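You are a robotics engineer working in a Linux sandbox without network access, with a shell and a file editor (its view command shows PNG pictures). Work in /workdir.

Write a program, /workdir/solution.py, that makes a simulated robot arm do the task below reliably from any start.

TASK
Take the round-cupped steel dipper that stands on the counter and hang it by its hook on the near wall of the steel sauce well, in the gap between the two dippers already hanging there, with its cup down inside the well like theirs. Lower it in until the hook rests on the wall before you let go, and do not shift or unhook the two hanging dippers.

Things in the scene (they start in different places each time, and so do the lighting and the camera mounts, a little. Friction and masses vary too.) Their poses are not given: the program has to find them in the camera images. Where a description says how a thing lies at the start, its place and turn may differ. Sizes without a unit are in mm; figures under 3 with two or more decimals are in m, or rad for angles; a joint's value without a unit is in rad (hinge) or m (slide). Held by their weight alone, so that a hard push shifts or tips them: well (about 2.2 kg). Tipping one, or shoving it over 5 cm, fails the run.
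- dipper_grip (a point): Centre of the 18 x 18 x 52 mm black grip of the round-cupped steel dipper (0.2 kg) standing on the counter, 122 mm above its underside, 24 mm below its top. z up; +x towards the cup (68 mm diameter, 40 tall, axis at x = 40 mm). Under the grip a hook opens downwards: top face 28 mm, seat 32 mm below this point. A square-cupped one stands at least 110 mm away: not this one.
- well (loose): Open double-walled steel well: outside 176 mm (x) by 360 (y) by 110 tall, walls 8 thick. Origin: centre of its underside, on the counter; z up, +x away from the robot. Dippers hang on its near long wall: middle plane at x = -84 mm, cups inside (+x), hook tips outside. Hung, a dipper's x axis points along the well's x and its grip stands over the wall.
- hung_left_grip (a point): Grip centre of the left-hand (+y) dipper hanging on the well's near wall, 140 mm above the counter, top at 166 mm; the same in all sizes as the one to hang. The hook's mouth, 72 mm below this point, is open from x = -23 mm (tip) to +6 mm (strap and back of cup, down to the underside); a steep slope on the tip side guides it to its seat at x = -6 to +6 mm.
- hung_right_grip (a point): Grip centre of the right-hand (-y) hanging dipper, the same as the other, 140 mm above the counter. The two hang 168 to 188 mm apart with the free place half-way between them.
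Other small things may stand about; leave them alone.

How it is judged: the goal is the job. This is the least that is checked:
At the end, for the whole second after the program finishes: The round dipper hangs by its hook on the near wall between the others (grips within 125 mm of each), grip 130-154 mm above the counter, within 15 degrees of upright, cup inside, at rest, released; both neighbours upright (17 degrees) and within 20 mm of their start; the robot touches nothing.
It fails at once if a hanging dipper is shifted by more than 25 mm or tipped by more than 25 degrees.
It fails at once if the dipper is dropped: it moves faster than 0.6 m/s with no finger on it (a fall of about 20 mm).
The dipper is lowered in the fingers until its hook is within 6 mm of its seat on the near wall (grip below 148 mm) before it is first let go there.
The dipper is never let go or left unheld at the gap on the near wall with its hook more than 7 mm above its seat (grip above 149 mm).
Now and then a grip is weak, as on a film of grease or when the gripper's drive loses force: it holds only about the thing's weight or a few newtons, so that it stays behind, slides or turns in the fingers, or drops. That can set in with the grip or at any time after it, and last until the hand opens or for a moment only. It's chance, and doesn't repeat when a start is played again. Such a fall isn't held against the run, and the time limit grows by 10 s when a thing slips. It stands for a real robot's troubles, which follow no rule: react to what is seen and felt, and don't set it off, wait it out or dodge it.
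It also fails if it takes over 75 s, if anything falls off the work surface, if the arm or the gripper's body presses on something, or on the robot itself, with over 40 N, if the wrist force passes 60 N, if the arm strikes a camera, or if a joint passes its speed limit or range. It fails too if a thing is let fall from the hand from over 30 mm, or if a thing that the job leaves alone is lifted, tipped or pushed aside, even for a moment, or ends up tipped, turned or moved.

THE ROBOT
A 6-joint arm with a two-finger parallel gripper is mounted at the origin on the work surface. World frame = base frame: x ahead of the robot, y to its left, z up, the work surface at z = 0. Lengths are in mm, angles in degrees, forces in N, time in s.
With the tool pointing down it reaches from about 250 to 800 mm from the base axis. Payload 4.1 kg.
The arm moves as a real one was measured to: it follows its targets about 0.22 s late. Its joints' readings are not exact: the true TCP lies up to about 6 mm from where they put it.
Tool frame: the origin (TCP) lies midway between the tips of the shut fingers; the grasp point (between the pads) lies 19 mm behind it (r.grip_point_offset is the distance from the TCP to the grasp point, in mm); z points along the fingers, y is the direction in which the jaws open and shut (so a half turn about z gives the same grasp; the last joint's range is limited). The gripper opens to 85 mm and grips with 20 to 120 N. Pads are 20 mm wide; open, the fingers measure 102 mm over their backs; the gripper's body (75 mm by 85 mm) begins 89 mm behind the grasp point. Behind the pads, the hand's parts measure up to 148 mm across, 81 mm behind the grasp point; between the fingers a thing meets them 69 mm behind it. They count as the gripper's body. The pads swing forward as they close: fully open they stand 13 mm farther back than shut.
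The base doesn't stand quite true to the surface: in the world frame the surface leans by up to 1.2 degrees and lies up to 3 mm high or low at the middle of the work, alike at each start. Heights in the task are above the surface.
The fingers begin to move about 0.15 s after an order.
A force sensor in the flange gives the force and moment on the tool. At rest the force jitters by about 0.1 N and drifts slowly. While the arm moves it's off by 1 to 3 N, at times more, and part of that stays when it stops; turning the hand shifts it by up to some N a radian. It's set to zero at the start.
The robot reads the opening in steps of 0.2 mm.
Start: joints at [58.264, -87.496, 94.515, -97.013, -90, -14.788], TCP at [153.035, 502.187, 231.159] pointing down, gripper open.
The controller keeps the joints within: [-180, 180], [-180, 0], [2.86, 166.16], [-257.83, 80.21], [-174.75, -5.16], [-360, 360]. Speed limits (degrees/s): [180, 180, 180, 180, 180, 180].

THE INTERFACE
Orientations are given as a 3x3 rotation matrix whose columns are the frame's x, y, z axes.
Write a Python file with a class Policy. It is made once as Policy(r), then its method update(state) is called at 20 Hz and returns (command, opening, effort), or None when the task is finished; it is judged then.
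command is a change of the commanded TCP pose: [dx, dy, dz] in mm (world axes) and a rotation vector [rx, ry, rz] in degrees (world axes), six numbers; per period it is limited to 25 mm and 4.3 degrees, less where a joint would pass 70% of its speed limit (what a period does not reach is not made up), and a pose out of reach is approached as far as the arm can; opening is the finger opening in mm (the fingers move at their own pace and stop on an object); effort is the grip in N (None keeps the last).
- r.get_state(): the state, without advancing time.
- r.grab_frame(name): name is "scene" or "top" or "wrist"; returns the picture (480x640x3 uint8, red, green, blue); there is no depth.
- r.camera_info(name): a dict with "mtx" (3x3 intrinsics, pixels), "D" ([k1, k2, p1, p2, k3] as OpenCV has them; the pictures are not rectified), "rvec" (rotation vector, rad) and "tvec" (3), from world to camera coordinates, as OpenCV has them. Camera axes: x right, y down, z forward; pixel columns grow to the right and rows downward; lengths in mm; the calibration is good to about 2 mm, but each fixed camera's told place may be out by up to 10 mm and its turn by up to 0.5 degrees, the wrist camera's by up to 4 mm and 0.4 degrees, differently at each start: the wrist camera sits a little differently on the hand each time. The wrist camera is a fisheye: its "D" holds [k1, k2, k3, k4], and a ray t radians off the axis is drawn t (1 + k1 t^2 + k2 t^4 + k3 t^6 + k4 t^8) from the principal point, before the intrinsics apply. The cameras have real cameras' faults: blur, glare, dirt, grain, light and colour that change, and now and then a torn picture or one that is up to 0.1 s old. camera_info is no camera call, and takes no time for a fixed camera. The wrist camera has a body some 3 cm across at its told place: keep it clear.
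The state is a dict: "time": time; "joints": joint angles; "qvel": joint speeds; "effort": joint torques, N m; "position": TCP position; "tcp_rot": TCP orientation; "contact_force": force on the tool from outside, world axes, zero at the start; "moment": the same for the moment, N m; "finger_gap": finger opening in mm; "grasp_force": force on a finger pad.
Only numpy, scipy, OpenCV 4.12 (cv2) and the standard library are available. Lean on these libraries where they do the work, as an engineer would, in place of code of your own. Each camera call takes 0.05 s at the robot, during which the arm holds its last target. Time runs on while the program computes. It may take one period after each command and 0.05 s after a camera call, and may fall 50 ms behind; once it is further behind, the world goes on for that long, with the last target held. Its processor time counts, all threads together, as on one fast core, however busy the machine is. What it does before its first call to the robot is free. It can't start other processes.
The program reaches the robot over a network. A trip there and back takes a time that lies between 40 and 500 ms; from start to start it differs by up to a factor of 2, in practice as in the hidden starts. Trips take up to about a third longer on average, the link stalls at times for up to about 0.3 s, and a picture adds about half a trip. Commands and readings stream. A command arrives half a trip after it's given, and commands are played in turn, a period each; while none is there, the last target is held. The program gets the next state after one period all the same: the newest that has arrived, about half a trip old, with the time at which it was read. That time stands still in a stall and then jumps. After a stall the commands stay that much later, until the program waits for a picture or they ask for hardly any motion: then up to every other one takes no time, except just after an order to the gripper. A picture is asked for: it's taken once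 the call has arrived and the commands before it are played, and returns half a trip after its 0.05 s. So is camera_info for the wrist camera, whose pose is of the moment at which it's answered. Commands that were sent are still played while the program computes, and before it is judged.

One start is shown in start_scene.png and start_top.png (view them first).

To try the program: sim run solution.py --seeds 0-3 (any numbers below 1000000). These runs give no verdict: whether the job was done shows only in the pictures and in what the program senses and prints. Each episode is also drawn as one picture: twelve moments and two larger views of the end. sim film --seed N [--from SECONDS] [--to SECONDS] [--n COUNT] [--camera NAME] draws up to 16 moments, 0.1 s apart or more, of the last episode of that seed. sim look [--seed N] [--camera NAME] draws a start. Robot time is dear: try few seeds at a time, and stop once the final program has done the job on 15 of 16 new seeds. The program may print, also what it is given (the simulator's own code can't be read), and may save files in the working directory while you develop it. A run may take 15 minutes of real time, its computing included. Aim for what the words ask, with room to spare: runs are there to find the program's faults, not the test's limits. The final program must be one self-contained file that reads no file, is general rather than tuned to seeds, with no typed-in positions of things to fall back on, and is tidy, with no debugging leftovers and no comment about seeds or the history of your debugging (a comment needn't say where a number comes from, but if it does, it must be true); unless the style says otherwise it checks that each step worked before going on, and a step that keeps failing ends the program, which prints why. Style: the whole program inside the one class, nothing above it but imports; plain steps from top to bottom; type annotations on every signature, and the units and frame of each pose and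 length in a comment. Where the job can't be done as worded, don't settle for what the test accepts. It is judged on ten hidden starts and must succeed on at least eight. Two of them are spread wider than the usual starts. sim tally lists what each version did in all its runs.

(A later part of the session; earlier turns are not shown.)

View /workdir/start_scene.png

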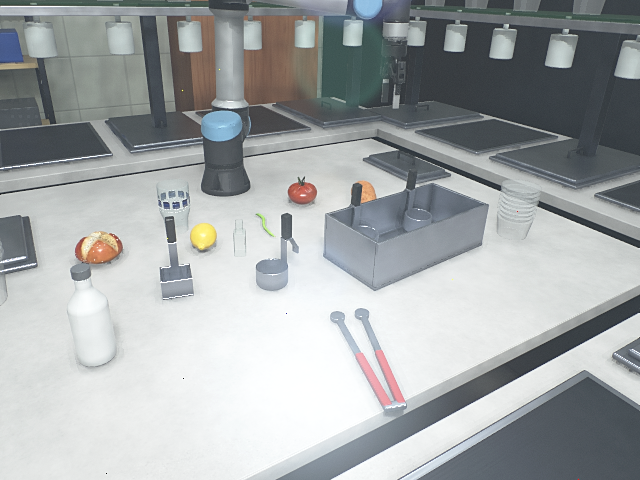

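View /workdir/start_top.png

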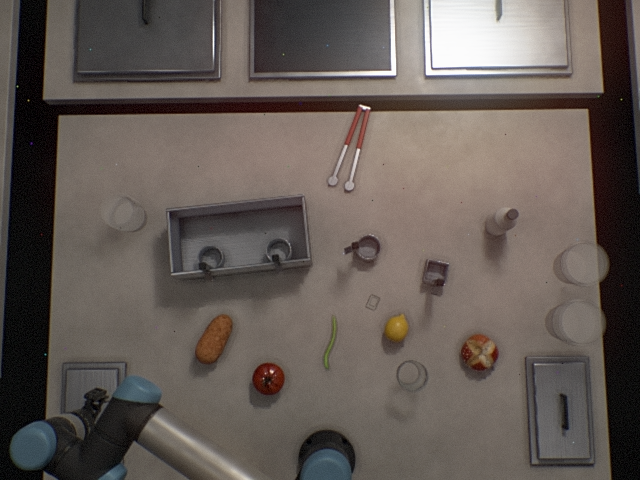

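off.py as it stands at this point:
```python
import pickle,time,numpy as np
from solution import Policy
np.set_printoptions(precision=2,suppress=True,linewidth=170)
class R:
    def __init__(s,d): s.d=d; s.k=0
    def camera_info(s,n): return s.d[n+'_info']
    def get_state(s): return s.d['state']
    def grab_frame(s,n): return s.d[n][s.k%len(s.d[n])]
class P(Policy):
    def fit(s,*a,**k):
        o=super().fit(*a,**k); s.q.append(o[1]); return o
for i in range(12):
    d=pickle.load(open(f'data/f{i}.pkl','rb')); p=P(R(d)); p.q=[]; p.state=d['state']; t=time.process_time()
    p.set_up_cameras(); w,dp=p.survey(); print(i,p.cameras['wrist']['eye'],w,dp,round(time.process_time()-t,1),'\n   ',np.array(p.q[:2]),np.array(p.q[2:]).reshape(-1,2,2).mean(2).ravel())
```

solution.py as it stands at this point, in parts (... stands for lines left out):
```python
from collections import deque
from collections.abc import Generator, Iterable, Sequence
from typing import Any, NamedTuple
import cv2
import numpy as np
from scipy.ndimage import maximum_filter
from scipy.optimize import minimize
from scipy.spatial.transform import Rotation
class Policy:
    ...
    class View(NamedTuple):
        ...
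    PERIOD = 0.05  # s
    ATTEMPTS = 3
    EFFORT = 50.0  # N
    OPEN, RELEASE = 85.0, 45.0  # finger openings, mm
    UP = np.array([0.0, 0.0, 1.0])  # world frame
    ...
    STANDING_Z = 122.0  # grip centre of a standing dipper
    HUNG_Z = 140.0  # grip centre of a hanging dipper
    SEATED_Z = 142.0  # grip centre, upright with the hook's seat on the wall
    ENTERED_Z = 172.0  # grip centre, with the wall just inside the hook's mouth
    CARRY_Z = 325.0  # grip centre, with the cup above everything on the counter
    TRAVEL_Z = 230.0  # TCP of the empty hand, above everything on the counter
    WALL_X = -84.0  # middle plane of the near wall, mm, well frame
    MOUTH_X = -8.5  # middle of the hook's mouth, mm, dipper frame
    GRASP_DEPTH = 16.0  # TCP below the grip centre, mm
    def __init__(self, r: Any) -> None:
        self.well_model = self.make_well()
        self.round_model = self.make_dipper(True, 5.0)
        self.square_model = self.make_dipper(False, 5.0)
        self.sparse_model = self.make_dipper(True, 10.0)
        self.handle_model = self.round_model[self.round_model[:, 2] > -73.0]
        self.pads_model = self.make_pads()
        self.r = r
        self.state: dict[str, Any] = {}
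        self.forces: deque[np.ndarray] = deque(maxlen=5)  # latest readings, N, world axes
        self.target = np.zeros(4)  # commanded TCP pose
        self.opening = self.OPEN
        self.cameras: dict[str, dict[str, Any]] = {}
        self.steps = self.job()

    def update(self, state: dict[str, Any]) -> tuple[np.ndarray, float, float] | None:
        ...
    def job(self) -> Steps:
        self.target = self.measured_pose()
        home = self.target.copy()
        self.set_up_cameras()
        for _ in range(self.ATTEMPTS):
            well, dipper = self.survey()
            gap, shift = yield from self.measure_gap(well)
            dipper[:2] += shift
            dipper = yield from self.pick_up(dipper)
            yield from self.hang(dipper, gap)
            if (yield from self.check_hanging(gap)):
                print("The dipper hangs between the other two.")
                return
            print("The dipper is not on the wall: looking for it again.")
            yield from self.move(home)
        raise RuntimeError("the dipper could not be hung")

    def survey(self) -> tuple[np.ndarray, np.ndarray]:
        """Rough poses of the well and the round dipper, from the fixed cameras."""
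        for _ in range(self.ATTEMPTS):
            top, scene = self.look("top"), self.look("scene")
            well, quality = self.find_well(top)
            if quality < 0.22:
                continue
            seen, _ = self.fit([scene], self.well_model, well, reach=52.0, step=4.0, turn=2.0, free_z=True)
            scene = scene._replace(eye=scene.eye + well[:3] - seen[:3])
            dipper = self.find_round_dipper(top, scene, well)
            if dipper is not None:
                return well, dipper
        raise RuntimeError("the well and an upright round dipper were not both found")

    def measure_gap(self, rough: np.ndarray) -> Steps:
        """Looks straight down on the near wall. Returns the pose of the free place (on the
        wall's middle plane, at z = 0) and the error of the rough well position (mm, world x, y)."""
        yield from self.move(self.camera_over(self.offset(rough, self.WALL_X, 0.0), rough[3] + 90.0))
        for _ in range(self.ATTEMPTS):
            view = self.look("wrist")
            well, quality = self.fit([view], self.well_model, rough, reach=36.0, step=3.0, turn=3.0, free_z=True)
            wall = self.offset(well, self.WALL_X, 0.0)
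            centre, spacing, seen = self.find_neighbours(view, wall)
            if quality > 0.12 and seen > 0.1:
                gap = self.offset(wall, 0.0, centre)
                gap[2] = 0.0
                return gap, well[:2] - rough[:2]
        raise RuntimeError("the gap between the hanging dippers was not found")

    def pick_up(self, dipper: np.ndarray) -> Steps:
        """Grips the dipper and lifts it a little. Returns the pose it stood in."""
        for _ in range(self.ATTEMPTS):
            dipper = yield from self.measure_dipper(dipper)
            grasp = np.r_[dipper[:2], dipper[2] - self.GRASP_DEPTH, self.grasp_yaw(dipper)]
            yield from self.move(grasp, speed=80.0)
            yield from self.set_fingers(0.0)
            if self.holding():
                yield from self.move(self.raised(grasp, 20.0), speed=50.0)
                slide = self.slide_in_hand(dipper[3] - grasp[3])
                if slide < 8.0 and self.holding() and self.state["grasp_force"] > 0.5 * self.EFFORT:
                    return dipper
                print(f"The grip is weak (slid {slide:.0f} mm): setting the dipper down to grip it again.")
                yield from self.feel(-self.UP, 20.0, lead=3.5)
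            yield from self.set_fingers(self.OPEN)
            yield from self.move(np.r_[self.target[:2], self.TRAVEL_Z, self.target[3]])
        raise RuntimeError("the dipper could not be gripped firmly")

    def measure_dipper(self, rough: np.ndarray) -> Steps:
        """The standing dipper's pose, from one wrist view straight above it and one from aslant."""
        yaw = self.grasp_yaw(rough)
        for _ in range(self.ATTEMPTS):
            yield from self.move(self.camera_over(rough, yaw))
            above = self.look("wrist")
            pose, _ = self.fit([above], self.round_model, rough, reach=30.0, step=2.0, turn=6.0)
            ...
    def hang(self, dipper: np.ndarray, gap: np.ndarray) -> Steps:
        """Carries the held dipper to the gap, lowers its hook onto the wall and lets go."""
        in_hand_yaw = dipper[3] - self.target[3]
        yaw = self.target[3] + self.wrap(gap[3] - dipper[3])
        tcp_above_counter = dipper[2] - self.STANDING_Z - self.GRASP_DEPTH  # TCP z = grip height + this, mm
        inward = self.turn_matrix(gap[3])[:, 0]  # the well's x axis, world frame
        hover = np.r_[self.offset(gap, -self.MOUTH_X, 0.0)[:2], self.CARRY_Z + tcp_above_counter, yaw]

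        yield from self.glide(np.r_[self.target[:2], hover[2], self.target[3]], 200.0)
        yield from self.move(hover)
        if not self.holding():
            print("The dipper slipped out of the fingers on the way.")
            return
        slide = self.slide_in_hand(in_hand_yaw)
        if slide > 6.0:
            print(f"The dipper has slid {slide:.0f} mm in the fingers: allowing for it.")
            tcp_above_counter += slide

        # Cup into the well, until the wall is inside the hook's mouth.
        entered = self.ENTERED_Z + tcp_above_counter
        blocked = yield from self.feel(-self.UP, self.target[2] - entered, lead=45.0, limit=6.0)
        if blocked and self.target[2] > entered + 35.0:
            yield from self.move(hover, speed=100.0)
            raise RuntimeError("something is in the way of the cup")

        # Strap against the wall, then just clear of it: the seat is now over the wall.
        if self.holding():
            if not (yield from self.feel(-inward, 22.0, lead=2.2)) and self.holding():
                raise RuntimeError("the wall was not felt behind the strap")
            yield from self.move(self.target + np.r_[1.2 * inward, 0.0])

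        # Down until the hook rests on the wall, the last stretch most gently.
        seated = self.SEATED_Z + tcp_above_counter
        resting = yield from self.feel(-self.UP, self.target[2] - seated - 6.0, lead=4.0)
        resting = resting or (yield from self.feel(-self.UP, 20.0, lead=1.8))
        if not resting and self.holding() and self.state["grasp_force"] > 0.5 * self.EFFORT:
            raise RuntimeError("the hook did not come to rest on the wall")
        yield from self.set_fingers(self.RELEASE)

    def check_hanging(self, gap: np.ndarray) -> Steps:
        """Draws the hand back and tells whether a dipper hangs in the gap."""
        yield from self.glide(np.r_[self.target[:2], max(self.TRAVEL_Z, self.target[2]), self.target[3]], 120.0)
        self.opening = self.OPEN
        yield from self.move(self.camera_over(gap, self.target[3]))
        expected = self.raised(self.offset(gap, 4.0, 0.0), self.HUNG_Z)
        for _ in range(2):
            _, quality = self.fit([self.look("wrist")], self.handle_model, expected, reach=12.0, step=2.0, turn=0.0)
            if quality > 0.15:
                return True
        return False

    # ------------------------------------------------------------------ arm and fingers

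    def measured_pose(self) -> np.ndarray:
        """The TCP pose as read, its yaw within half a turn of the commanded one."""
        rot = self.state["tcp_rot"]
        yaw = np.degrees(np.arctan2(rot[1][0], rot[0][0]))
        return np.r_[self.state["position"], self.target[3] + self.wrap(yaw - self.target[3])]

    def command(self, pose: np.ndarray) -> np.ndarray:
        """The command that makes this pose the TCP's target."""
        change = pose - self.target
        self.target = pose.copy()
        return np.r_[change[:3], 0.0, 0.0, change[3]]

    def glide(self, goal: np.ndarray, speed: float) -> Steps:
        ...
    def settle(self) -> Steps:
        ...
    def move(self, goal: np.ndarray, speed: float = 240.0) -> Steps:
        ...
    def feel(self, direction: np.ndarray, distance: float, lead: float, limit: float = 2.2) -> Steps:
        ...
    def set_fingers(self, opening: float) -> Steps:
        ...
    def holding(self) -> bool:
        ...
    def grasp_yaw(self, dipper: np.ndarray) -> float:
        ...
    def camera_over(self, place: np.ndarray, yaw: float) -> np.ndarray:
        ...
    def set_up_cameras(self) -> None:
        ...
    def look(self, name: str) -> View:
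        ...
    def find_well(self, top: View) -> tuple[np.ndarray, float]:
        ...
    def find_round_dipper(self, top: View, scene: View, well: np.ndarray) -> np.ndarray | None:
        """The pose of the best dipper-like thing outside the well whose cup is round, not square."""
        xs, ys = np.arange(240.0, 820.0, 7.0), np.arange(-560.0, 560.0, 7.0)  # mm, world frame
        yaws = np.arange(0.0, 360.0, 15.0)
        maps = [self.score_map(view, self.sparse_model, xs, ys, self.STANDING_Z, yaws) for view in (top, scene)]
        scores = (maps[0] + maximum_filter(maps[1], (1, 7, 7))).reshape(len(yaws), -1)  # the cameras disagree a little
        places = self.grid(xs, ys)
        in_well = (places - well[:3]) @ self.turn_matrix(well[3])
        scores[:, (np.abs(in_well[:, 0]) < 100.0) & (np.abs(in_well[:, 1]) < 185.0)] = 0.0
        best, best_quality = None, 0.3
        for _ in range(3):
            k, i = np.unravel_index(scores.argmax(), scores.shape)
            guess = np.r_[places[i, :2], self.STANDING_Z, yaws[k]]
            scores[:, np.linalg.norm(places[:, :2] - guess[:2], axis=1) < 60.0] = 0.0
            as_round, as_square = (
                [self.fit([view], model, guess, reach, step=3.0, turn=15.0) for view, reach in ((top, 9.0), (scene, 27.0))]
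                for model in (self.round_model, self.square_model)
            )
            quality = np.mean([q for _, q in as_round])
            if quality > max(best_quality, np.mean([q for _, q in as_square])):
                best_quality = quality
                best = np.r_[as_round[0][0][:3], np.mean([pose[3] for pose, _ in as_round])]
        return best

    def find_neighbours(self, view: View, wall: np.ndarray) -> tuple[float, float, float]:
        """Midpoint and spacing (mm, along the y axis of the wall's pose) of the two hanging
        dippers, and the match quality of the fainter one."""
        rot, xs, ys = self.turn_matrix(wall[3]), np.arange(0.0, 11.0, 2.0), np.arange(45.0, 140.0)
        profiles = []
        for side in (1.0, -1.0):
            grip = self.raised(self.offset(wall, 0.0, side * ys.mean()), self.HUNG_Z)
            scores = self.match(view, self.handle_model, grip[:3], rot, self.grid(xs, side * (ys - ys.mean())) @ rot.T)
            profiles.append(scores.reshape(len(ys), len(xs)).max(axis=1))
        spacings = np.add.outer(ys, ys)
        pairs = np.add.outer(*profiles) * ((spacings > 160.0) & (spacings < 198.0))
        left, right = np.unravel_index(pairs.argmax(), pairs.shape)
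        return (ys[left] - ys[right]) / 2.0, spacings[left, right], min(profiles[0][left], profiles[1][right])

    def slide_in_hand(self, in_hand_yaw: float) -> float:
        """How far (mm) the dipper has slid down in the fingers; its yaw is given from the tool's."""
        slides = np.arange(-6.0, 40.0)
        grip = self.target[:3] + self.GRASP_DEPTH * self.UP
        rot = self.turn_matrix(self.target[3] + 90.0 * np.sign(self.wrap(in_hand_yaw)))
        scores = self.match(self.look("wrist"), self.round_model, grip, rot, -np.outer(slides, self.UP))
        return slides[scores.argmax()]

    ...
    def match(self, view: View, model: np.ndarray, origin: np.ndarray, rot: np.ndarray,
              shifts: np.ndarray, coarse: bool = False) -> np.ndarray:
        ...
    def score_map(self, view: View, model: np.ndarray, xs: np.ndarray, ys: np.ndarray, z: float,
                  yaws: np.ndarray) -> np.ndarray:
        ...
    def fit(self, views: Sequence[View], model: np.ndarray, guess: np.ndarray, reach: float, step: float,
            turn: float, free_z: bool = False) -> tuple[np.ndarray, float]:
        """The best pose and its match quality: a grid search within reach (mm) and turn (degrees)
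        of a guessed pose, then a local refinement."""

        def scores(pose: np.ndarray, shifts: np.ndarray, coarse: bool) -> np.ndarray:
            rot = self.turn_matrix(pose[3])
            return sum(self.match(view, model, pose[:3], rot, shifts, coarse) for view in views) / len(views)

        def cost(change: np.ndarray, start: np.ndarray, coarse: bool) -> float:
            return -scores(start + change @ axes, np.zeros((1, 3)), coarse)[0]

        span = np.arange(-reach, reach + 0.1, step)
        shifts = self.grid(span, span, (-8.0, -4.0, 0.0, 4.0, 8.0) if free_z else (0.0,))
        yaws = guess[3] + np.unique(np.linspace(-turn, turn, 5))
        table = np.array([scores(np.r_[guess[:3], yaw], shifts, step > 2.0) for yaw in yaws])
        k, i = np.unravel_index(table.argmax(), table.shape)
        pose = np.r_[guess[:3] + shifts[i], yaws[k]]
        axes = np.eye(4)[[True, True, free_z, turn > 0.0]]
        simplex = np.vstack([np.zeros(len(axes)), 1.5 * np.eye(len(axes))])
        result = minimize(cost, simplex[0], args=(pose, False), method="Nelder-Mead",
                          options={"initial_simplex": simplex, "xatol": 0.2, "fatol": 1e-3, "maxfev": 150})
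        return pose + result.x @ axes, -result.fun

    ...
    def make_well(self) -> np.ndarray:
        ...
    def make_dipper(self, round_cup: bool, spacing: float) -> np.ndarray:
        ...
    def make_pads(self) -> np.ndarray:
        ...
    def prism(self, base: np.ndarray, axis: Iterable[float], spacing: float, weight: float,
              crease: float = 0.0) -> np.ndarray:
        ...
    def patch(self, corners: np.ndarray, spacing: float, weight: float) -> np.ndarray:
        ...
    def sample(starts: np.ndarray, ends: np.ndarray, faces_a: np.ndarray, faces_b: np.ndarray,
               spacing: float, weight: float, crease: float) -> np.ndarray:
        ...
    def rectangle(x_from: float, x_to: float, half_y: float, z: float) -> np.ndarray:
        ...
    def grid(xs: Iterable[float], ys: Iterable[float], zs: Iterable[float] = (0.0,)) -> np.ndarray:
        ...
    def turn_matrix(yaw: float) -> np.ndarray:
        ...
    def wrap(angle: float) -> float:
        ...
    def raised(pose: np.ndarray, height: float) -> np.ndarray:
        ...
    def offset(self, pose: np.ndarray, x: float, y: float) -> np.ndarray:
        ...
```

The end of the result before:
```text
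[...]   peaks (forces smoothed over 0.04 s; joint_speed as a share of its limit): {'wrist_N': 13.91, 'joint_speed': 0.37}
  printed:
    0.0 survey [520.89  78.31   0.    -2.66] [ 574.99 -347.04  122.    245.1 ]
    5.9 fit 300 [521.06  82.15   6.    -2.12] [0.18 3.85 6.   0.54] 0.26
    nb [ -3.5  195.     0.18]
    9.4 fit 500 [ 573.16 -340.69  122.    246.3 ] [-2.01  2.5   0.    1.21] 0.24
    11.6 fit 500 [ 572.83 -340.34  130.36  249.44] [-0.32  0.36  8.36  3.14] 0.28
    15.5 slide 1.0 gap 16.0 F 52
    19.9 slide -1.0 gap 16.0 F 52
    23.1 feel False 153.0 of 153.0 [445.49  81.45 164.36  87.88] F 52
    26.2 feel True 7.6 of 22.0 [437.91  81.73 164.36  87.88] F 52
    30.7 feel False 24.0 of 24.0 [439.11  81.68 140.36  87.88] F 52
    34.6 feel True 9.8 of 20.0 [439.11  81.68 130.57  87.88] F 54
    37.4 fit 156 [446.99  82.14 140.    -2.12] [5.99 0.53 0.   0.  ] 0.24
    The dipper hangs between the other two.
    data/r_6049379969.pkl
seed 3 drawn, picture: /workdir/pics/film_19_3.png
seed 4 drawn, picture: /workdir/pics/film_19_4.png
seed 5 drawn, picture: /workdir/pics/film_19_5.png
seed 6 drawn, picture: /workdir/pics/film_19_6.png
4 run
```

```bash
cd /workdir; mv data/r_6058379644.pkl data/r3.pkl; mv data/r_6056137490.pkl data/r4.pkl; mv data/r_6063739100.pkl data/r5.pkl; mv data/r_6049379969.pkl data/r6.pkl
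cat > rp.py <<'E'
import pickle,sys,numpy as np,cv2
from solution import Policy
np.set_printoptions(precision=2,suppress=True,linewidth=170)
class R:
    def __init__(s,fn): s.infos,s.shots,s.log=pickle.load(open(fn,'rb')); s.k=-1
    def camera_info(s,n): return s.infos[n]
    def get_state(s): return s.shots[s.k][2]
    def grab_frame(s,n): s.k+=1; assert s.shots[s.k][0]==n; return s.shots[s.k][1]
def load(fn):
    r=R(fn); p=Policy(r); p.state=r.log[0][0]; p.set_up_cameras(); return r,p
def view(r,p,k):
    r.k=k-1; n=r.shots[k][0]; v=p.look(n); im=cv2.remap(r.shots[k][1],*p.cameras[n]['maps'],cv2.INTER_CUBIC).astype('f4')
    return v,np.clip(im*210/np.percentile(im,95),0,255).astype('u1')
def draw(p,v,im,items,z,box,c=None):
    im=cv2.resize(im,None,fx=z,fy=z,interpolation=cv2.INTER_CUBIC);U=[]
    for m,pose in items:
        rot=p.turn_matrix(pose[3]); rays=m[:,:3]-(v.eye-pose[:3])@rot
        o=(np.sum(rays*m[:,6:9],1)<0)^(np.sum(rays*m[:,9:12],1)<0)
        h=rays[o]@(v.projection@rot).T; uv=(h[:,:2]/h[:,2:]+.5)*z; U.append(uv)
        for u in uv: cv2.circle(im,(int(u[0]),int(u[1])),1,(255,0,0),-1)
    if c is None: c=(np.vstack(U).min(0)+np.vstack(U).max(0))/2
    return cv2.getRectSubPix(im,box,tuple(map(float,c)))
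E
cat > t7.py <<'E'
from rp import *
cols=[]
for i,w,(c,s) in ((3,[647.86,124.97,-1.26,2.33],(-12.5,173)),(4,[654.17,175.86,-4,-9.05],(-10.5,183)),(5,[613.17,230.33,-2.63,-4],(-9.5,191)),(6,[521.06,82.15,6,-2.12],(-3.5,195))):
    r,p=load(f'data/r{i}.pkl'); w=np.array(w)
    hs=[(p.handle_model,p.raised(p.offset(w,-79,c+k*s/2),140)) for k in (1,-1)]
    a=draw(p,*view(r,p,3),[(p.well_model,w)]+hs,2.5,(440,760))
    b=draw(p,*view(r,p,len(r.shots)-1),hs,3,(440,640))
    cols.append(np.vstack([a,b]))
cv2.imwrite('pics/z.png',np.hstack(cols)[...,::-1])
E
python3 t7.py
```

View /workdir/pics/z.png

View /workdir/pics/film_19_6.png

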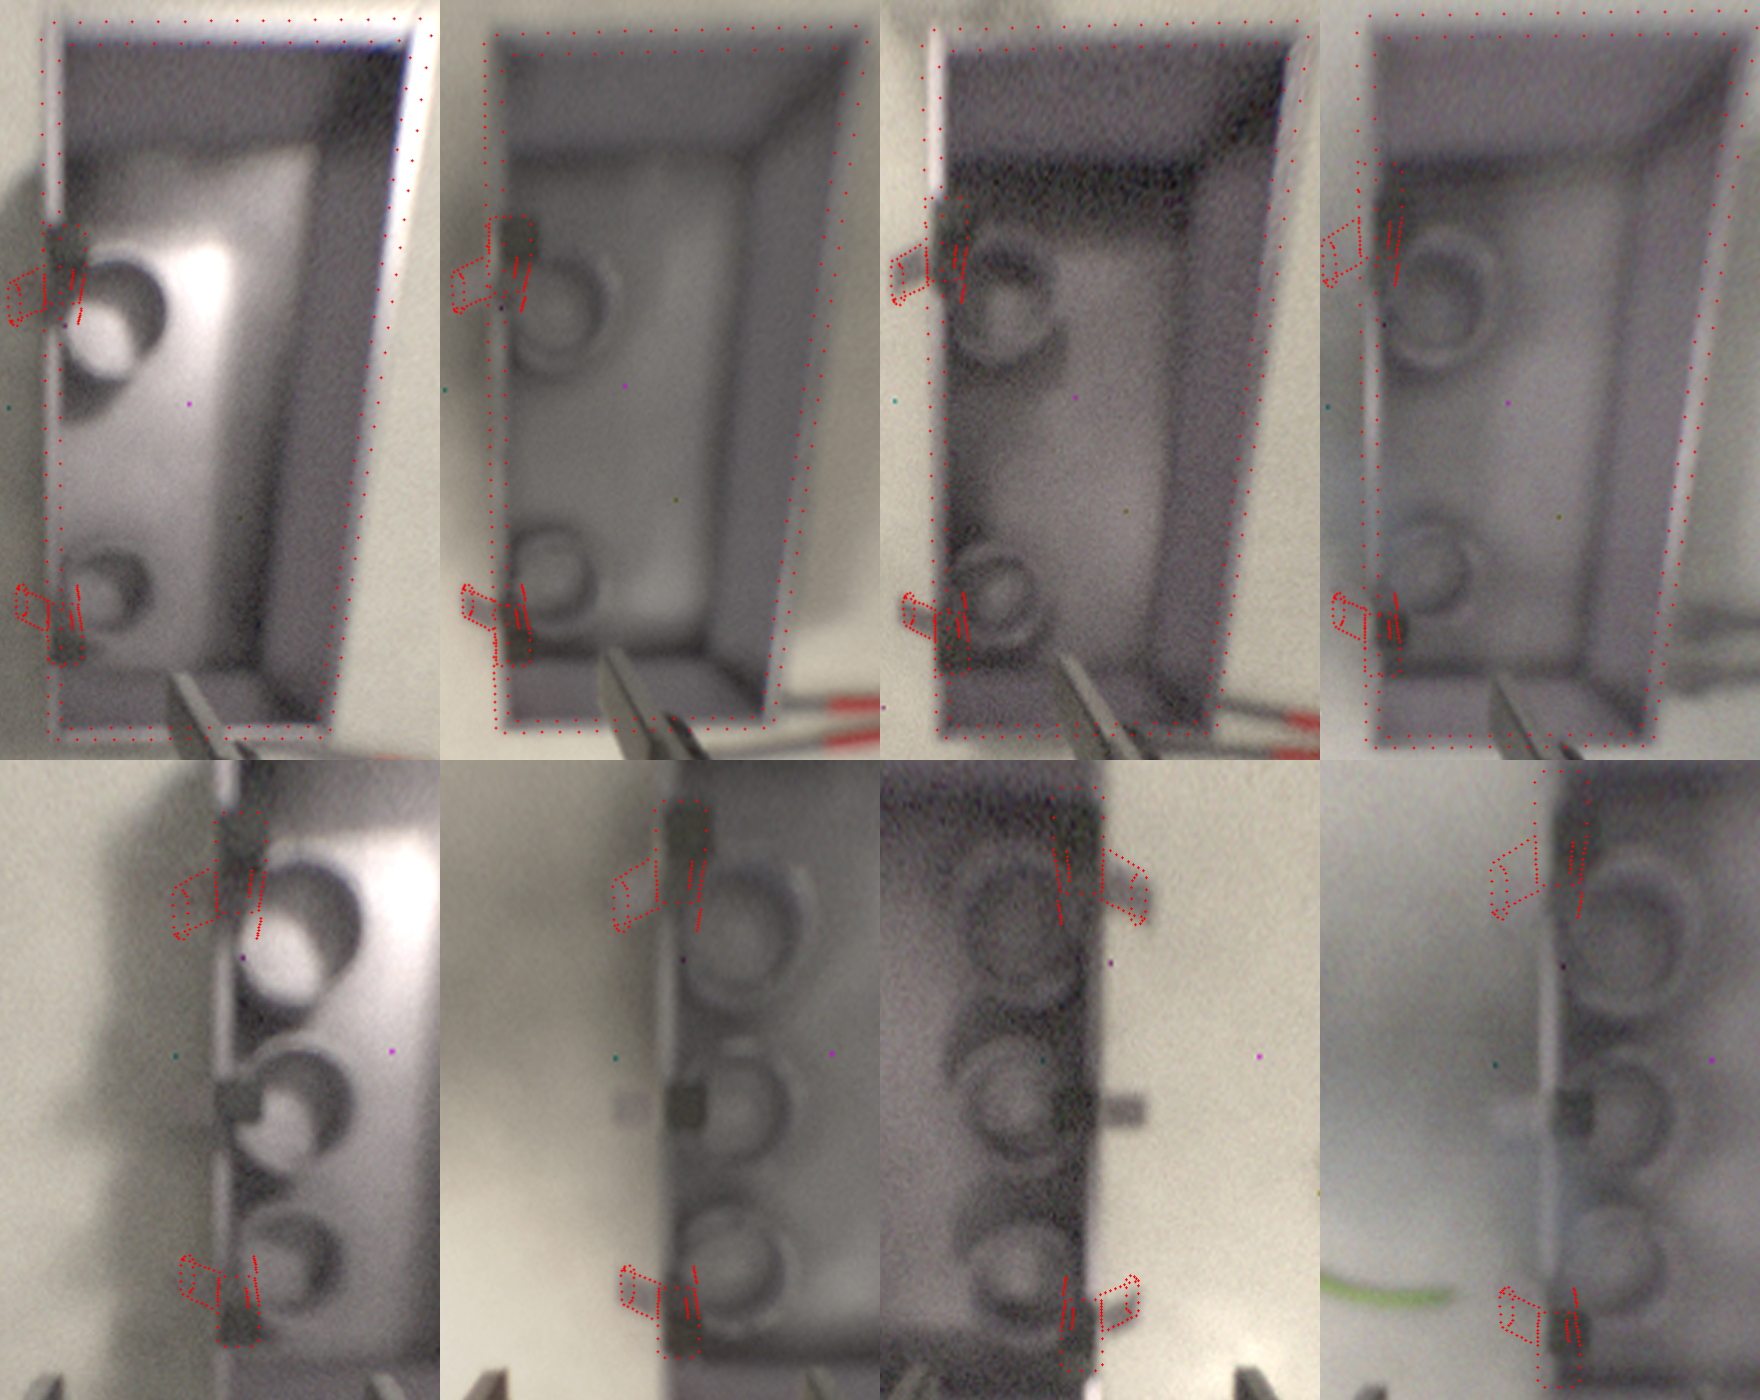

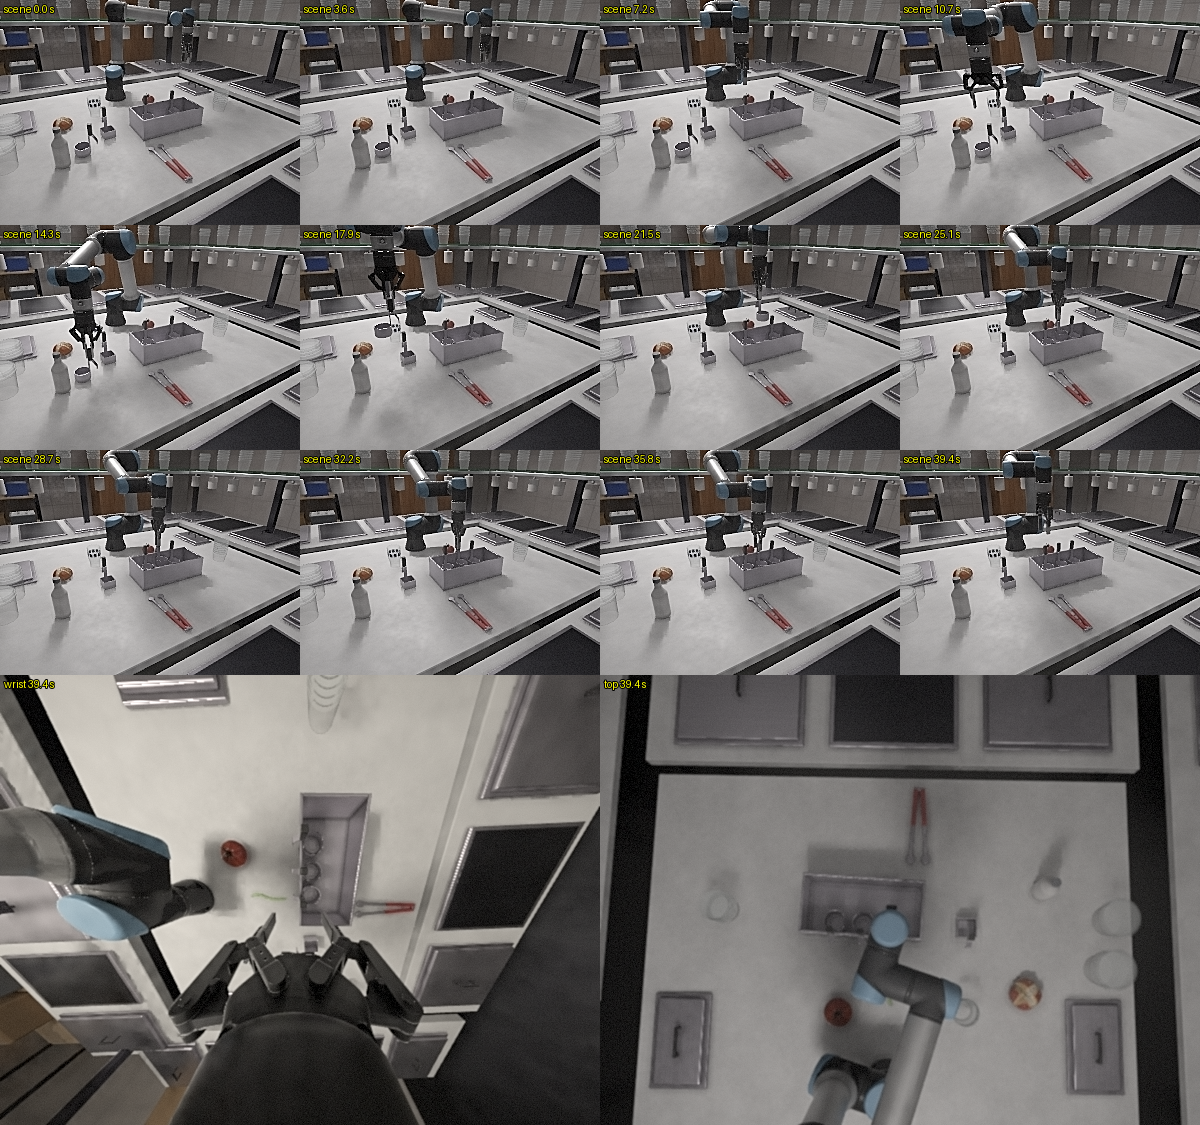

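```bash
cd /workdir; cat > t8.py <<'E'
from rp import *
from scipy.spatial.transform import Rotation
class RF(R):
    def __init__(s,i):
        d=pickle.load(open(f'data/f{i}.pkl','rb')); s.infos={n:d[n+'_info'] for n in('top','scene','wrist')}; s.shots=[(n,d[n][0],d['state']) for n in('wrist','top','scene')]; s.log=[(d['state'],)]; s.k=-1
def prof(p,v,w,m,x=0):
    ys=np.arange(-135,136.); wall=p.offset(w,-84+x,0); rot=p.turn_matrix(w[3])
    return np.array([p.match(v,m,p.raised(p.offset(wall,0,y),142)[:3],rot,np.zeros((1,3)))[0] for y in ys])
def pk(s):
    ys=np.arange(-135,136); sp=ys[:,None]-ys[None]; P=np.add.outer(s,s)*((sp>160)&(sp<198)); l,r=np.unravel_index(P.argmax(),P.shape); c=(l+r)//2
    return 'c%6.1f s%d q%.2f %.2f m%.2f'%((ys[l]+ys[r])/2,sp[l,r],s[l],s[r],s[c-10:c+10].max())
for i in range(12):
    if i in (3,4,5,6): r,p=load(f'data/r{i}.pkl')
    else: r=RF(i); p=Policy(r); p.state=r.log[0][0]; p.set_up_cameras()
    M=p.round_model.copy(); T=Rotation.from_euler('y',3,degrees=True).as_matrix()
    M[:,:3]=(M[:,:3]-[0,0,-32])@T.T+[2,0,-32]
    for k in (3,6,9): M[:,k:k+3]=M[:,k:k+3]@T.T
    m0=p.round_model
    above=M[(abs(m0[:,3])>.5)&(m0[:,2]>-83)]; grip=M[m0[:,2]>-28]
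    top=view(r,p,1)[0]; sc=view(r,p,2)[0]
    w,q=p.find_well(top)
    s0,q0=p.fit([sc],p.well_model,w,52.,4.,2.,True)
    ray=(s0[:3]+[0,0,55]-sc.eye); ray/=np.linalg.norm(ray)
    s,q=max((p.fit([sc],p.well_model,s0+np.r_[ray*d,0],6.,3.,1.,True) for d in (-30,-15,0,15,30)),key=lambda a:a[1])
    print(i,'%.2f %.2f'%(q0,q),'top',pk(prof(p,top,w,above)),'| scene',pk(prof(p,sc,s,grip)),'|',pk(prof(p,sc,s0,grip))[:12],end=' ')
    if i in (3,4,5,6):
        v=view(r,p,3)[0]; ww,q=p.fit([v],p.well_model,w,36.,3.,3.,True); print('\n      wrist',pk(prof(p,v,ww,above)),'end',pk(prof(p,view(r,p,len(r.shots)-1)[0],ww,above)),end='')
    print()
E
OMP_NUM_THREADS=1 python3 t8.py
```

```text
0 0.54 0.54 top c  18.5 s179 q0.16 0.22 m0.04 | scene c  23.5 s187 q0.60 0.68 m0.06 | c  23.5 s187 
1 0.56 0.56 top c -24.5 s163 q0.22 0.22 m0.07 | scene c -13.5 s169 q0.53 0.66 m0.11 | c -13.0 s168 
2 0.54 0.55 top c   3.5 s177 q0.29 0.37 m0.07 | scene c   9.0 s180 q0.60 0.56 m0.04 | c  13.5 s179 
3 0.52 0.52 top c -17.0 s168 q0.43 0.35 m0.06 | scene c -15.5 s171 q0.58 0.53 m0.22 | c -15.5 s171 
      wrist c -15.0 s166 q0.21 0.17 m0.04 end c -15.0 s166 q0.21 0.18 m0.20
4 0.48 0.48 top c -16.0 s172 q0.20 0.20 m0.05 | scene c -10.0 s178 q0.60 0.47 m0.05 | c -10.0 s178 
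      wrist c -15.5 s169 q0.09 0.16 m0.03 end c -16.0 s168 q0.10 0.15 m0.14
5 0.55 0.56 top c -13.5 s183 q0.20 0.27 m0.04 | scene c  -7.5 s187 q0.62 0.62 m0.08 | c  -8.0 s186 
      wrist c -15.5 s179 q0.13 0.18 m0.03 end c  -5.5 s191 q0.16 0.15 m0.14
6 0.51 0.51 top c  -0.5 s167 q0.19 0.22 m0.06 | scene c  -2.0 s172 q0.70 0.55 m0.05 | c  -2.0 s172 
      wrist c -28.5 s197 q0.09 0.13 m0.05 end c -32.5 s197 q0.09 0.13 m0.07
7 0.53 0.53 top c  13.5 s175 q0.30 0.40 m0.05 | scene c  18.5 s181 q0.51 0.61 m0.11 | c  18.0 s180 
8 0.40 0.40 top c -10.0 s178 q0.24 0.25 m0.06 | scene c -10.5 s177 q0.64 0.65 m0.26 | c -10.5 s177 
9 0.57 0.57 top c  13.5 s173 q0.25 0.33 m0.04 | scene c  19.5 s177 q0.64 0.64 m0.20 | c  19.5 s177 
10 0.61 0.61 top c -27.5 s189 q0.24 0.20 m0.08 | scene c -22.5 s189 q0.63 0.63 m0.21 | c -23.0 s188 
11 0.42 0.42 top c  21.5 s179 q0.22 0.21 m0.05 | scene c  23.5 s179 q0.61 0.62 m0.14 | c  24.0 s180
```

```bash
cd /workdir; cat > ed.py <<'E'
s=open('solution.py').read()
def between(a,b,new):
    global s
    i=s.index(a); j=s.index(b,i); s=s[:i]+new+s[j:]
def rep(a,b):
    global s
    assert s.count(a)==1,a; s=s.replace(a,b)
rep("        self.handle_model = self.round_model[self.round_model[:, 2] > -73.0]\n",
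"""        self.grip_model = self.round_model[self.round_model[:, 2] > -28.0]
        self.crosswise_model = self.round_model[(np.abs(self.round_model[:, 3]) > 0.5) & (self.round_model[:, 2] > -83.0)]
""")
rep("    MOUTH_X =","    HUNG_X = -77.0  # grip centre of a hanging dipper, which leans inwards, mm, well frame\n    MOUTH_X =")
between("        for _ in range(self.ATTEMPTS):\n            well, dipper = self.survey()","    def pick_up",'''        for _ in range(self.ATTEMPTS):
            rough_well, gap_y, dipper = self.survey()
            well = yield from self.measure_well(rough_well, gap_y)
            correction = well[:3] - rough_well[:3]  # mm, from the fixed cameras' world to the arm's
            dipper[:3] += correction
            for name in ("top", "scene"):
                self.cameras[name]["eye"] += correction

            dipper = yield from self.pick_up(dipper)
            yield from self.hang(dipper, self.offset(well, self.WALL_X, gap_y))
            yield from self.glide(np.r_[self.target[:2], max(self.TRAVEL_Z, self.target[2]), self.target[3]], 120.0)
            self.opening = self.OPEN
            yield from self.settle()
            if self.hangs_at(well, gap_y):
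                print("The dipper hangs between the other two.")
                return
            print("The dipper is not seen on the wall: looking for it again.")
            yield from self.move(home)
        raise RuntimeError("the dipper could not be hung")

    def survey(self) -> tuple[np.ndarray, float, np.ndarray]:
        """From the fixed cameras: the well's rough pose, the middle of the gap (mm, along the
        well's y axis) and the round dipper's rough pose."""
        for _ in range(self.ATTEMPTS):
            top, scene = self.look("top"), self.look("scene")
            well, quality = self.find_well(top)
            if quality < 0.22:
                problem = "the well is not seen"
                continue
            in_scene, _ = self.fit([scene], self.well_model, well, reach=52.0, step=4.0, turn=2.0, free_z=True)
            self.cameras["scene"]["eye"] += well[:3] - in_scene[:3]  # now both cameras agree on the well
            scene = scene._replace(eye=self.cameras["scene"]["eye"])
            gap_y, quality = self.find_gap(top, scene, well)
            if quality < 0.3:
                problem = "the two hanging dippers are not seen"
                continue
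            dipper = self.find_round_dipper(top, scene, well)
            if dipper is not None:
                return well, gap_y, dipper
            problem = "no round dipper is seen standing on the counter"
        raise RuntimeError(problem)

    def measure_well(self, rough: np.ndarray, gap_y: float) -> Steps:
        """The well's pose, from a wrist view straight down on the gap."""
        yield from self.move(self.camera_over(self.offset(rough, self.WALL_X, gap_y), rough[3] + 90.0))
        for _ in range(self.ATTEMPTS):
            view = self.look("wrist")
            well, quality = self.fit([view], self.well_model, rough, reach=36.0, step=3.0, turn=3.0, free_z=True)
            if quality > 0.14:
                return np.r_[well[:2], 0.0, well[3]]
        raise RuntimeError("the wrist camera does not see the well")

''')
between("        # Cup into the well, until","    # ------------------------------------------------------------------ arm and",'''        # Cup into the well, until the wall is inside the hook's mouth.
        entered = self.ENTERED_Z + tcp_above_counter  # TCP z, mm
        for _ in range(self.ATTEMPTS):
            blocked = yield from self.feel(-self.UP, self.target[2] - entered, lead=45.0, limit=6.0)
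            if not blocked or self.target[2] < entered + 12.0:
                break
            yield from self.move(self.raised(self.target, 10.0))
        else:
            raise RuntimeError("something is in the way of the cup")

        yield from self.seat_hook(inward, self.SEATED_Z + tcp_above_counter)
        yield from self.set_fingers(self.RELEASE)

    def seat_hook(self, inward: np.ndarray, seated: float) -> Steps:
        """Lowers the hook until its seat rests on the wall, which is expected with the TCP at
        world z = seated (mm). An earlier contact counts only if it is found twice."""
        last_contact = np.inf  # TCP z, mm
        for _ in range(self.ATTEMPTS + 1):
            # Strap against the wall, then just clear of it: the seat is now over the wall.
            touched = yield from self.feel(-inward, 22.0, lead=2.2)
            if not self.holding():
                return
            if not touched:
                raise RuntimeError("the wall was not felt behind the strap")
            yield from self.move(self.target + np.r_[1.2 * inward, 0.0])

            # Down, the last stretch most gently. A weak grip lets the fingers slide on past the contact.
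            if not (yield from self.feel(-self.UP, self.target[2] - seated - 5.0, lead=4.0)):
                yield from self.feel(-self.UP, self.target[2] - seated + 14.0, lead=1.8)
            if self.target[2] < seated + 3.0 or abs(self.target[2] - last_contact) < 1.5:
                return
            last_contact = self.target[2]
            yield from self.move(self.raised(self.target, 3.0))
        raise RuntimeError("the hook does not come to rest on the wall")

    def hangs_at(self, well: np.ndarray, gap_y: float) -> bool:
        """Whether the scene camera shows a grip at hanging height in the gap (mm, well frame y)."""
        grip = self.raised(self.offset(well, self.HUNG_X, gap_y), self.HUNG_Z)
        rot = self.turn_matrix(well[3])
        shifts = self.grid([0.0], np.arange(-20.0, 21.0), np.arange(-6.0, 7.0)) @ rot.T
        return any(self.match(self.look("scene"), self.grip_model, grip[:3], rot, shifts).max() > 0.4 for _ in range(2))

''')
between("    def find_neighbours","    def slide_in_hand",'''    def find_gap(self, top: View, scene: View, well: np.ndarray) -> tuple[float, float]:
        """The midpoint of the two hanging dippers (mm, well frame y) and the fainter one's quality."""
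        ys, rot = np.arange(-140.0, 141.0), self.turn_matrix(well[3])
        shifts = self.grid([0.0], ys) @ rot.T
        grip = self.raised(self.offset(well, self.HUNG_X, 0.0), self.HUNG_Z)[:3]
        upright = self.raised(self.offset(well, self.WALL_X, 0.0), self.SEATED_Z)[:3]
        profile = self.match(scene, self.grip_model, grip, rot, shifts)
        profile += self.match(top, self.crosswise_model, upright, rot, shifts)
        spacings = np.subtract.outer(ys, ys)
        pairs = np.add.outer(profile, profile) * ((spacings > 160.0) & (spacings < 196.0))
        left, right = np.unravel_index(pairs.argmax(), pairs.shape)
        return (ys[left] + ys[right]) / 2.0, min(profile[left], profile[right])

''')
rep("best, best_quality = None, 0.3","best, best_quality = None, 0.33")
rep('''        def cost(change: np.ndarray, start: np.ndarray, coarse: bool) -> float:
            return -scores(start + change @ axes, np.zeros((1, 3)), coarse)[0]''','''        def cost(change: np.ndarray) -> float:
            return -scores(start + change @ axes, np.zeros((1, 3)), False)[0]''')
rep("        pose = np.r_[guess[:3] + shifts[i], yaws[k]]\n        axes = np.eye(4)[[True, True, free_z, turn > 0.0]]","        start = np.r_[guess[:3] + shifts[i], yaws[k]]\n        axes = np.eye(4)[[True, True, free_z, True]]")
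rep("args=(pose, False), ",""); rep("return pose + result.x","return start + result.x"); rep("np.unique(np.linspace(-turn, turn, 5))","np.linspace(-turn, turn, 5)")
open('solution.py','w').write(s)
s=open('devtail.py').read()
between("    def find_neighbours","    def slide_in",'''    def find_gap(s,*a):
        o=super().find_gap(*a); print('gap',np.array(o)); return o
    def match(s,v,m,o,r,sh,*a):
        x=super().match(v,m,o,r,sh,*a)
        if m is s.grip_model and len(sh)>400: print(s.t(),'final %.2f'%x.max(),sh[x.argmax()]@r)
        return x
''')
open('devtail.py','w').write(s)
E
python3 ed.py; sed -i 's/w,dp=p.survey()/w,g,dp=p.survey()/; s/,w,dp,round/,w,g,dp,round/' off.py; OMP_NUM_THREADS=1 python3 off.py | grep -v '^  '; cat solution.py devtail.py > dev.py; sim run dev.py --seeds 7-14
```

```text
0 [  82.83    2.26 -188.28] [547.73 122.77   0.   -11.22] 22.5 [ 641.28 -317.35  122.    120.29] 2.8 
1 [  82.32    6.26 -188.27] [625.69 272.07   0.    10.25] -19.5 [ 493.47 -218.26  122.    200.28] 2.8 
2 [  83.83    2.77 -188.28] [683.96 181.41   0.    -9.65] 10.0 [676.73 -67.16 122.   307.11] 2.4 
3 [  80.82    3.26 -188.27] [647.14 119.17   0.     1.93] -18.0 [ 521.28 -159.34  122.    290.39] 2.2 
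4 [  79.32    3.26 -188.27] [648.46 179.56   0.   -10.18] -12.5 [ 526.24 -134.56  122.    279.42] 2.7 
5 [  77.83    2.27 -188.26] [612.45 227.95   0.    -5.12] -10.5 [ 600.03 -354.91  122.     80.57] 2.3 
6 [  80.83    2.25 -188.27] [520.89  78.4    0.    -2.61] -4.5 [ 575.17 -346.87  122.    244.91] 2.3 
7 [  81.32    4.25 -188.26] [614.35 249.56   0.    -5.94] 13.5 [ 401.86 -333.58  122.    127.27] 2.9 
8 [  81.82    4.76 -188.26] [645.66 126.42   0.     6.54] -12.5 [ 538.16 -195.04  122.    204.94] 2.8 
9 [  80.83    1.77 -188.29] [564.66 124.07   0.     6.13] 15.0 [ 536.6  -273.21  122.    324.3 ] 2.6 
10 [  83.32    5.76 -188.28] [687.07 110.83   0.    -8.1 ] -25.5 [ 541.24 -147.38  122.    135.  ] 2.5 
11 [  83.82    1.76 -188.25] [549.24 217.96   0.   -10.57] 22.0 [ 397.06 -139.56  122.    279.55] 2.6 
seed 7: ran (43.55 s, 1.14 s of it while the program computed)
  peaks (forces smoothed over 0.04 s; joint_speed as a share of its limit): {'wrist_N': 10.85, 'joint_speed': 0.69}
  printed:
    gap [14.    0.66]
    0.0 survey [614.31 249.55   0.    -5.78] 14.0 [ 401.85 -333.62  122.    127.52]
    5.3 fit 300 [614.3  249.    -0.73  -5.62] [-0.01 -0.54 -0.73  0.15] 0.30
    9.1 fit 500 [ 398.57 -330.38  122.    131.35] [-3.26  3.78  0.    3.83] 0.31
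    11.3 fit 500 [ 397.88 -331.33  123.87  129.13] [-0.69 -0.94  1.87 -2.22] 0.31
    15.5 slide -2.0 gap 16.6 F 51
    22.8 slide -2.0 gap 16.6 F 51
    25.9 feel False 153.0 of 153.0 [540.53 270.34 157.87 -95.62] F 51
    29.9 feel True 10.7 of 22.0 [529.86 271.39 157.87 -95.62] F 51
    34.6 feel False 25.0 of 25.0 [531.05 271.27 132.87 -95.62] F 51
    39.2 feel True 11.3 of 19.0 [531.05 271.27 121.58 -95.62] F 52
    41.6 final 0.52 [ 0. -7.  5.]
    The dipper hangs between the other two.
    data/r_6375121716.pkl
seed 8: ran (41.61 s, 1.14 s of it while the program computed)
  peaks (forces smoothed over 0.04 s; joint_speed as a share of its limit): {'wrist_N': 7.27, 'joint_speed': 0.4}
  printed:
    gap [-12.5    0.67]
    0.0 survey [645.67 126.19   0.     6.55] -12.5 [ 538.14 -195.72  122.    204.78]
    6.0 fit 300 [646.71 132.92   3.13   6.55] [ 1.04  6.73  3.13 -0.  ] 0.23
    10.4 fit 500 [ 539.03 -185.48  122.    205.39] [-0.15  3.51  0.    0.6 ] 0.33
    12.6 fit 500 [ 538.57 -184.47  122.31  207.44] [-0.46  1.01  0.31  2.05] 0.32
    16.7 slide -1.0 gap 16.4 F 52
    22.1 slide -2.0 gap 16.4 F 52
    25.2 feel False 153.0 of 153.0 [573.13 111.89 156.31  96.55] F 52
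    29.3 feel True 9.8 of 22.0 [563.39 110.77 156.31  96.55] F 52
    33.9 feel False 25.0 of 25.0 [564.59 110.91 131.31  96.55] F 52
    37.2 feel True 7.4 of 19.0 [564.59 110.91 123.87  96.55] F 54
    39.6 final 0.61 [-0.  2.  6.]
    The dipper hangs between the other two.
    data/r_6370559906.pkl
seed 9: ran (38.76 s, 0.97 s of it while the program computed)
  peaks (forces smoothed over 0.04 s; joint_speed as a share of its limit): {'wrist_N': 16.24, 'joint_speed': 0.37}
  printed:
    gap [15.    0.78]
    0.0 survey [564.58 124.05   0.     6.16] 15.0 [ 536.94 -273.68  122.    324.26]
    5.7 fit 300 [556.69 118.77   1.31   7.09] [-7.9  -5.28  1.31  0.92] 0.27
    8.6 fit 500 [ 530.35 -276.85  122.    322.6 ] [ 1.31  2.11  0.   -1.66] 0.30
    10.9 fit 500 [ 529.98 -278.03  125.08  323.93] [-0.37 -1.18  3.08  1.33] 0.29
    14.9 slide -2.0 gap 16.4 F 52
    18.8 slide -4.0 gap 16.4 F 52
    22.1 feel False 153.0 of 153.0 [479.91 124.34 159.08  97.09] F 52
    26.0 feel True 10.2 of 22.0 [469.74 123.08 159.08  97.09] F 52
    30.7 feel False 25.0 of 25.0 [470.93 123.22 134.08  97.09] F 52
    34.4 feel True 8.7 of 19.0 [470.93 123.22 125.38  97.09] F 54
    36.8 final 0.68 [ 0. -2.  6.]
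    The dipper hangs between the other two.
    data/r_6360243345.pkl
seed 10: ran (43.17 s, 1.07 s of it while the program computed)
  peaks (forces smoothed over 0.04 s; joint_speed as a share of its limit): {'wrist_N': 12.98, 'joint_speed': 0.52}
  printed:
    gap [-24.5    0.71]
    0.0 survey [686.93 110.75   0.    -8.05] -24.5 [ 541.3  -147.57  122.    134.93]
    6.6 fit 300 [691.91 105.38  -0.99  -7.13] [ 4.98 -5.37 -0.99  0.92] 0.30
    9.3 fit 500 [ 545.62 -152.07  122.    136.02] [-0.66  0.86  0.    1.1 ] 0.32
    11.8 fit 500 [ 544.72 -152.81  120.31  134.41] [-0.9  -0.74 -1.69 -1.61] 0.32
    16.5 slide -2.0 gap 16.6 F 51
    21.8 slide -2.0 gap 16.6 F 50
    25.6 feel False 153.0 of 153.0 [613.95  90.44 154.31 -97.13] F 50
    29.2 feel True 6.9 of 22.0 [607.08  91.3  154.31 -97.13] F 51
    34.7 feel False 25.0 of 25.0 [608.27  91.15 129.31 -97.13] F 51
    38.2 feel True 7.3 of 19.0 [608.27  91.15 121.98 -97.13] F 52
    40.9 final 0.53 [-0. -3.  5.]
    The dipper hangs between the other two.
    data/r_6372162708.pkl
seed 11: ran (41.45 s, 1.03 s of it while the program computed)
  peaks (forces smoothed over 0.04 s; joint_speed as a share of its limit): {'wrist_N': 16.24, 'joint_speed': 0.31}
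  printed:
    gap [22.   0.7]
    0.0 survey [549.21 217.76   0.   -10.66] 22.0 [ 397.02 -139.4   122.    280.16]
    5.8 fit 300 [561.61 212.81   1.98 -10.59] [12.39 -4.95  1.98  0.07] 0.22
    8.8 fit 500 [ 408.8  -140.63  122.    282.33] [-0.61  3.71  0.    2.17] 0.29
    11.3 fit 500 [ 407.77 -140.83  122.9   284.75] [-1.03 -0.2   0.9   2.42] 0.31
    15.8 slide -1.0 gap 16.4 F 52
    20.0 slide -1.0 gap 16.4 F 52
    23.6 feel False 153.0 of 153.0 [491.44 248.32 156.9   79.41] F 52
    27.6 feel True 9.3 of 22.0 [482.29 250.03 156.9   79.41] F 52
    32.8 feel False 25.0 of 25.0 [483.47 249.81 131.9   79.41] F 52
    36.6 feel True 8.6 of 19.0 [483.47 249.81 123.3   79.41] F 54
    39.3 final 0.66 [-0. -5.  6.]
    The dipper hangs between the other two.
    data/r_6455486280.pkl
seed 12: ran (42.51 s, 1.02 s of it while the program computed)
  peaks (forces smoothed over 0.04 s; joint_speed as a share of its limit): {'wrist_N': 19.11, 'joint_speed': 0.34}
  printed:
    gap [-18.5    0.68]
    0.0 survey [539.28 103.31   0.    -7.65] -18.5 [ 538.82 -169.35  122.    329.3 ]
    6.4 fit 300 [538.58  90.34   0.88  -7.1 ] [ -0.69 -12.96   0.88   0.55] 0.24
    9.1 fit 500 [ 540.81 -179.98  122.    327.11] [ 2.69  2.34  0.   -2.19] 0.33
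    11.7 fit 500 [ 540.25 -181.78  123.77  331.3 ] [-0.56 -1.8   1.77  4.19] 0.31
    16.3 slide -2.0 gap 16.4 F 51
    20.0 slide -3.0 gap 16.4 F 51
    23.8 feel False 153.0 of 153.0 [461.38  81.32 157.77  82.9 ] F 51
    28.4 feel True 10.3 of 22.0 [451.11  82.6  157.77  82.9 ] F 51
    34.1 feel False 25.0 of 25.0 [452.3   82.45 132.77  82.9 ] F 51
    37.6 feel True 6.9 of 19.0 [452.3   82.45 125.83  82.9 ] F 53
    40.3 final 0.68 [-0. -4.  5.]
    The dipper hangs between the other two.
    data/r_6463656072.pkl
seed 13: ran (47.45 s, 1.06 s of it while the program computed)
  peaks (forces smoothed over 0.04 s; joint_speed as a share of its limit): {'wrist_N': 14.13, 'joint_speed': 0.49}
  printed:
    gap [25.    0.78]
    0.0 survey [631.93 230.2    0.    -5.56] 25.0 [ 547.53 -194.54  122.     59.16]
    6.4 fit 300 [620.45 220.05   0.83  -5.02] [-11.49 -10.15   0.83   0.55] 0.29
    10.4 fit 500 [ 534.72 -201.    122.     56.57] [-1.33  3.68  0.   -2.59] 0.32
    13.1 fit 500 [ 533.11 -199.81  121.3    52.25] [-1.61  1.19 -0.7  -4.32] 0.31
    18.0 slide -2.0 gap 16.6 F 51
    22.8 slide -5.0 gap 16.6 F 51
    27.1 feel False 153.0 of 153.0 [547.42 251.56 155.3  -95.02] F 51
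    31.9 feel True 10.0 of 22.0 [537.49 252.43 155.3  -95.02] F 51
    37.9 feel False 25.0 of 25.0 [538.68 252.33 130.3  -95.02] F 51
    42.3 feel True 8.8 of 19.0 [538.68 252.33 121.51 -95.02] F 53
    45.1 final 0.65 [ 0. -3.  4.]
    The dipper hangs between the other two.
    data/r_6480130014.pkl
seed 14: ran (42.43 s, 1.07 s of it while the program computed)
  peaks (forces smoothed over 0.04 s; joint_speed as a share of its limit): {'wrist_N': 11.23, 'joint_speed': 0.59}
  printed:
    gap [-24.     0.83]
    0.0 survey [635.4  175.2    0.     7.83] -24.0 [ 401.3  -299.34  122.    175.83]
    5.7 fit 300 [637.39 163.99  -2.77   7.67] [  1.98 -11.21  -2.77  -0.16] 0.28
    10.6 fit 500 [ 401.52 -304.76  122.    177.56] [-1.76  5.79  0.    1.73] 0.35
    12.8 fit 500 [ 401.31 -303.62  126.72  178.76] [-0.22  1.14  4.72  1.2 ] 0.35
    16.8 slide -1.0 gap 16.4 F 51
    22.2 slide -1.0 gap 16.4 F 51
    25.4 feel False 153.0 of 153.0 [ 565.76  130.13  160.72 -262.33] F 51
    29.4 feel True 11.0 of 22.0 [ 554.82  128.66  160.72 -262.33] F 51
    34.0 feel False 25.0 of 25.0 [ 556.    128.82  135.72 -262.33] F 51
    38.1 feel True 10.4 of 19.0 [ 556.    128.82  125.36 -262.33] F 53
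    40.5 final 0.64 [-0. -5.  6.]
    The dipper hangs between the other two.
    data/r_6465539432.pkl
seed 7 drawn, picture: /workdir/pics/film_27_7.png
seed 8 drawn, picture: /workdir/pics/film_27_8.png
seed 9 drawn, picture: /workdir/pics/film_27_9.png
seed 10 drawn, picture: /workdir/pics/film_27_10.png
seed 11 drawn, picture: /workdir/pics/film_27_11.png
seed 12 drawn, picture: /workdir/pics/film_27_12.png
seed 13 drawn, picture: /workdir/pics/film_27_13.png
seed 14 drawn, picture: /workdir/pics/film_27_14.png
8 run
```

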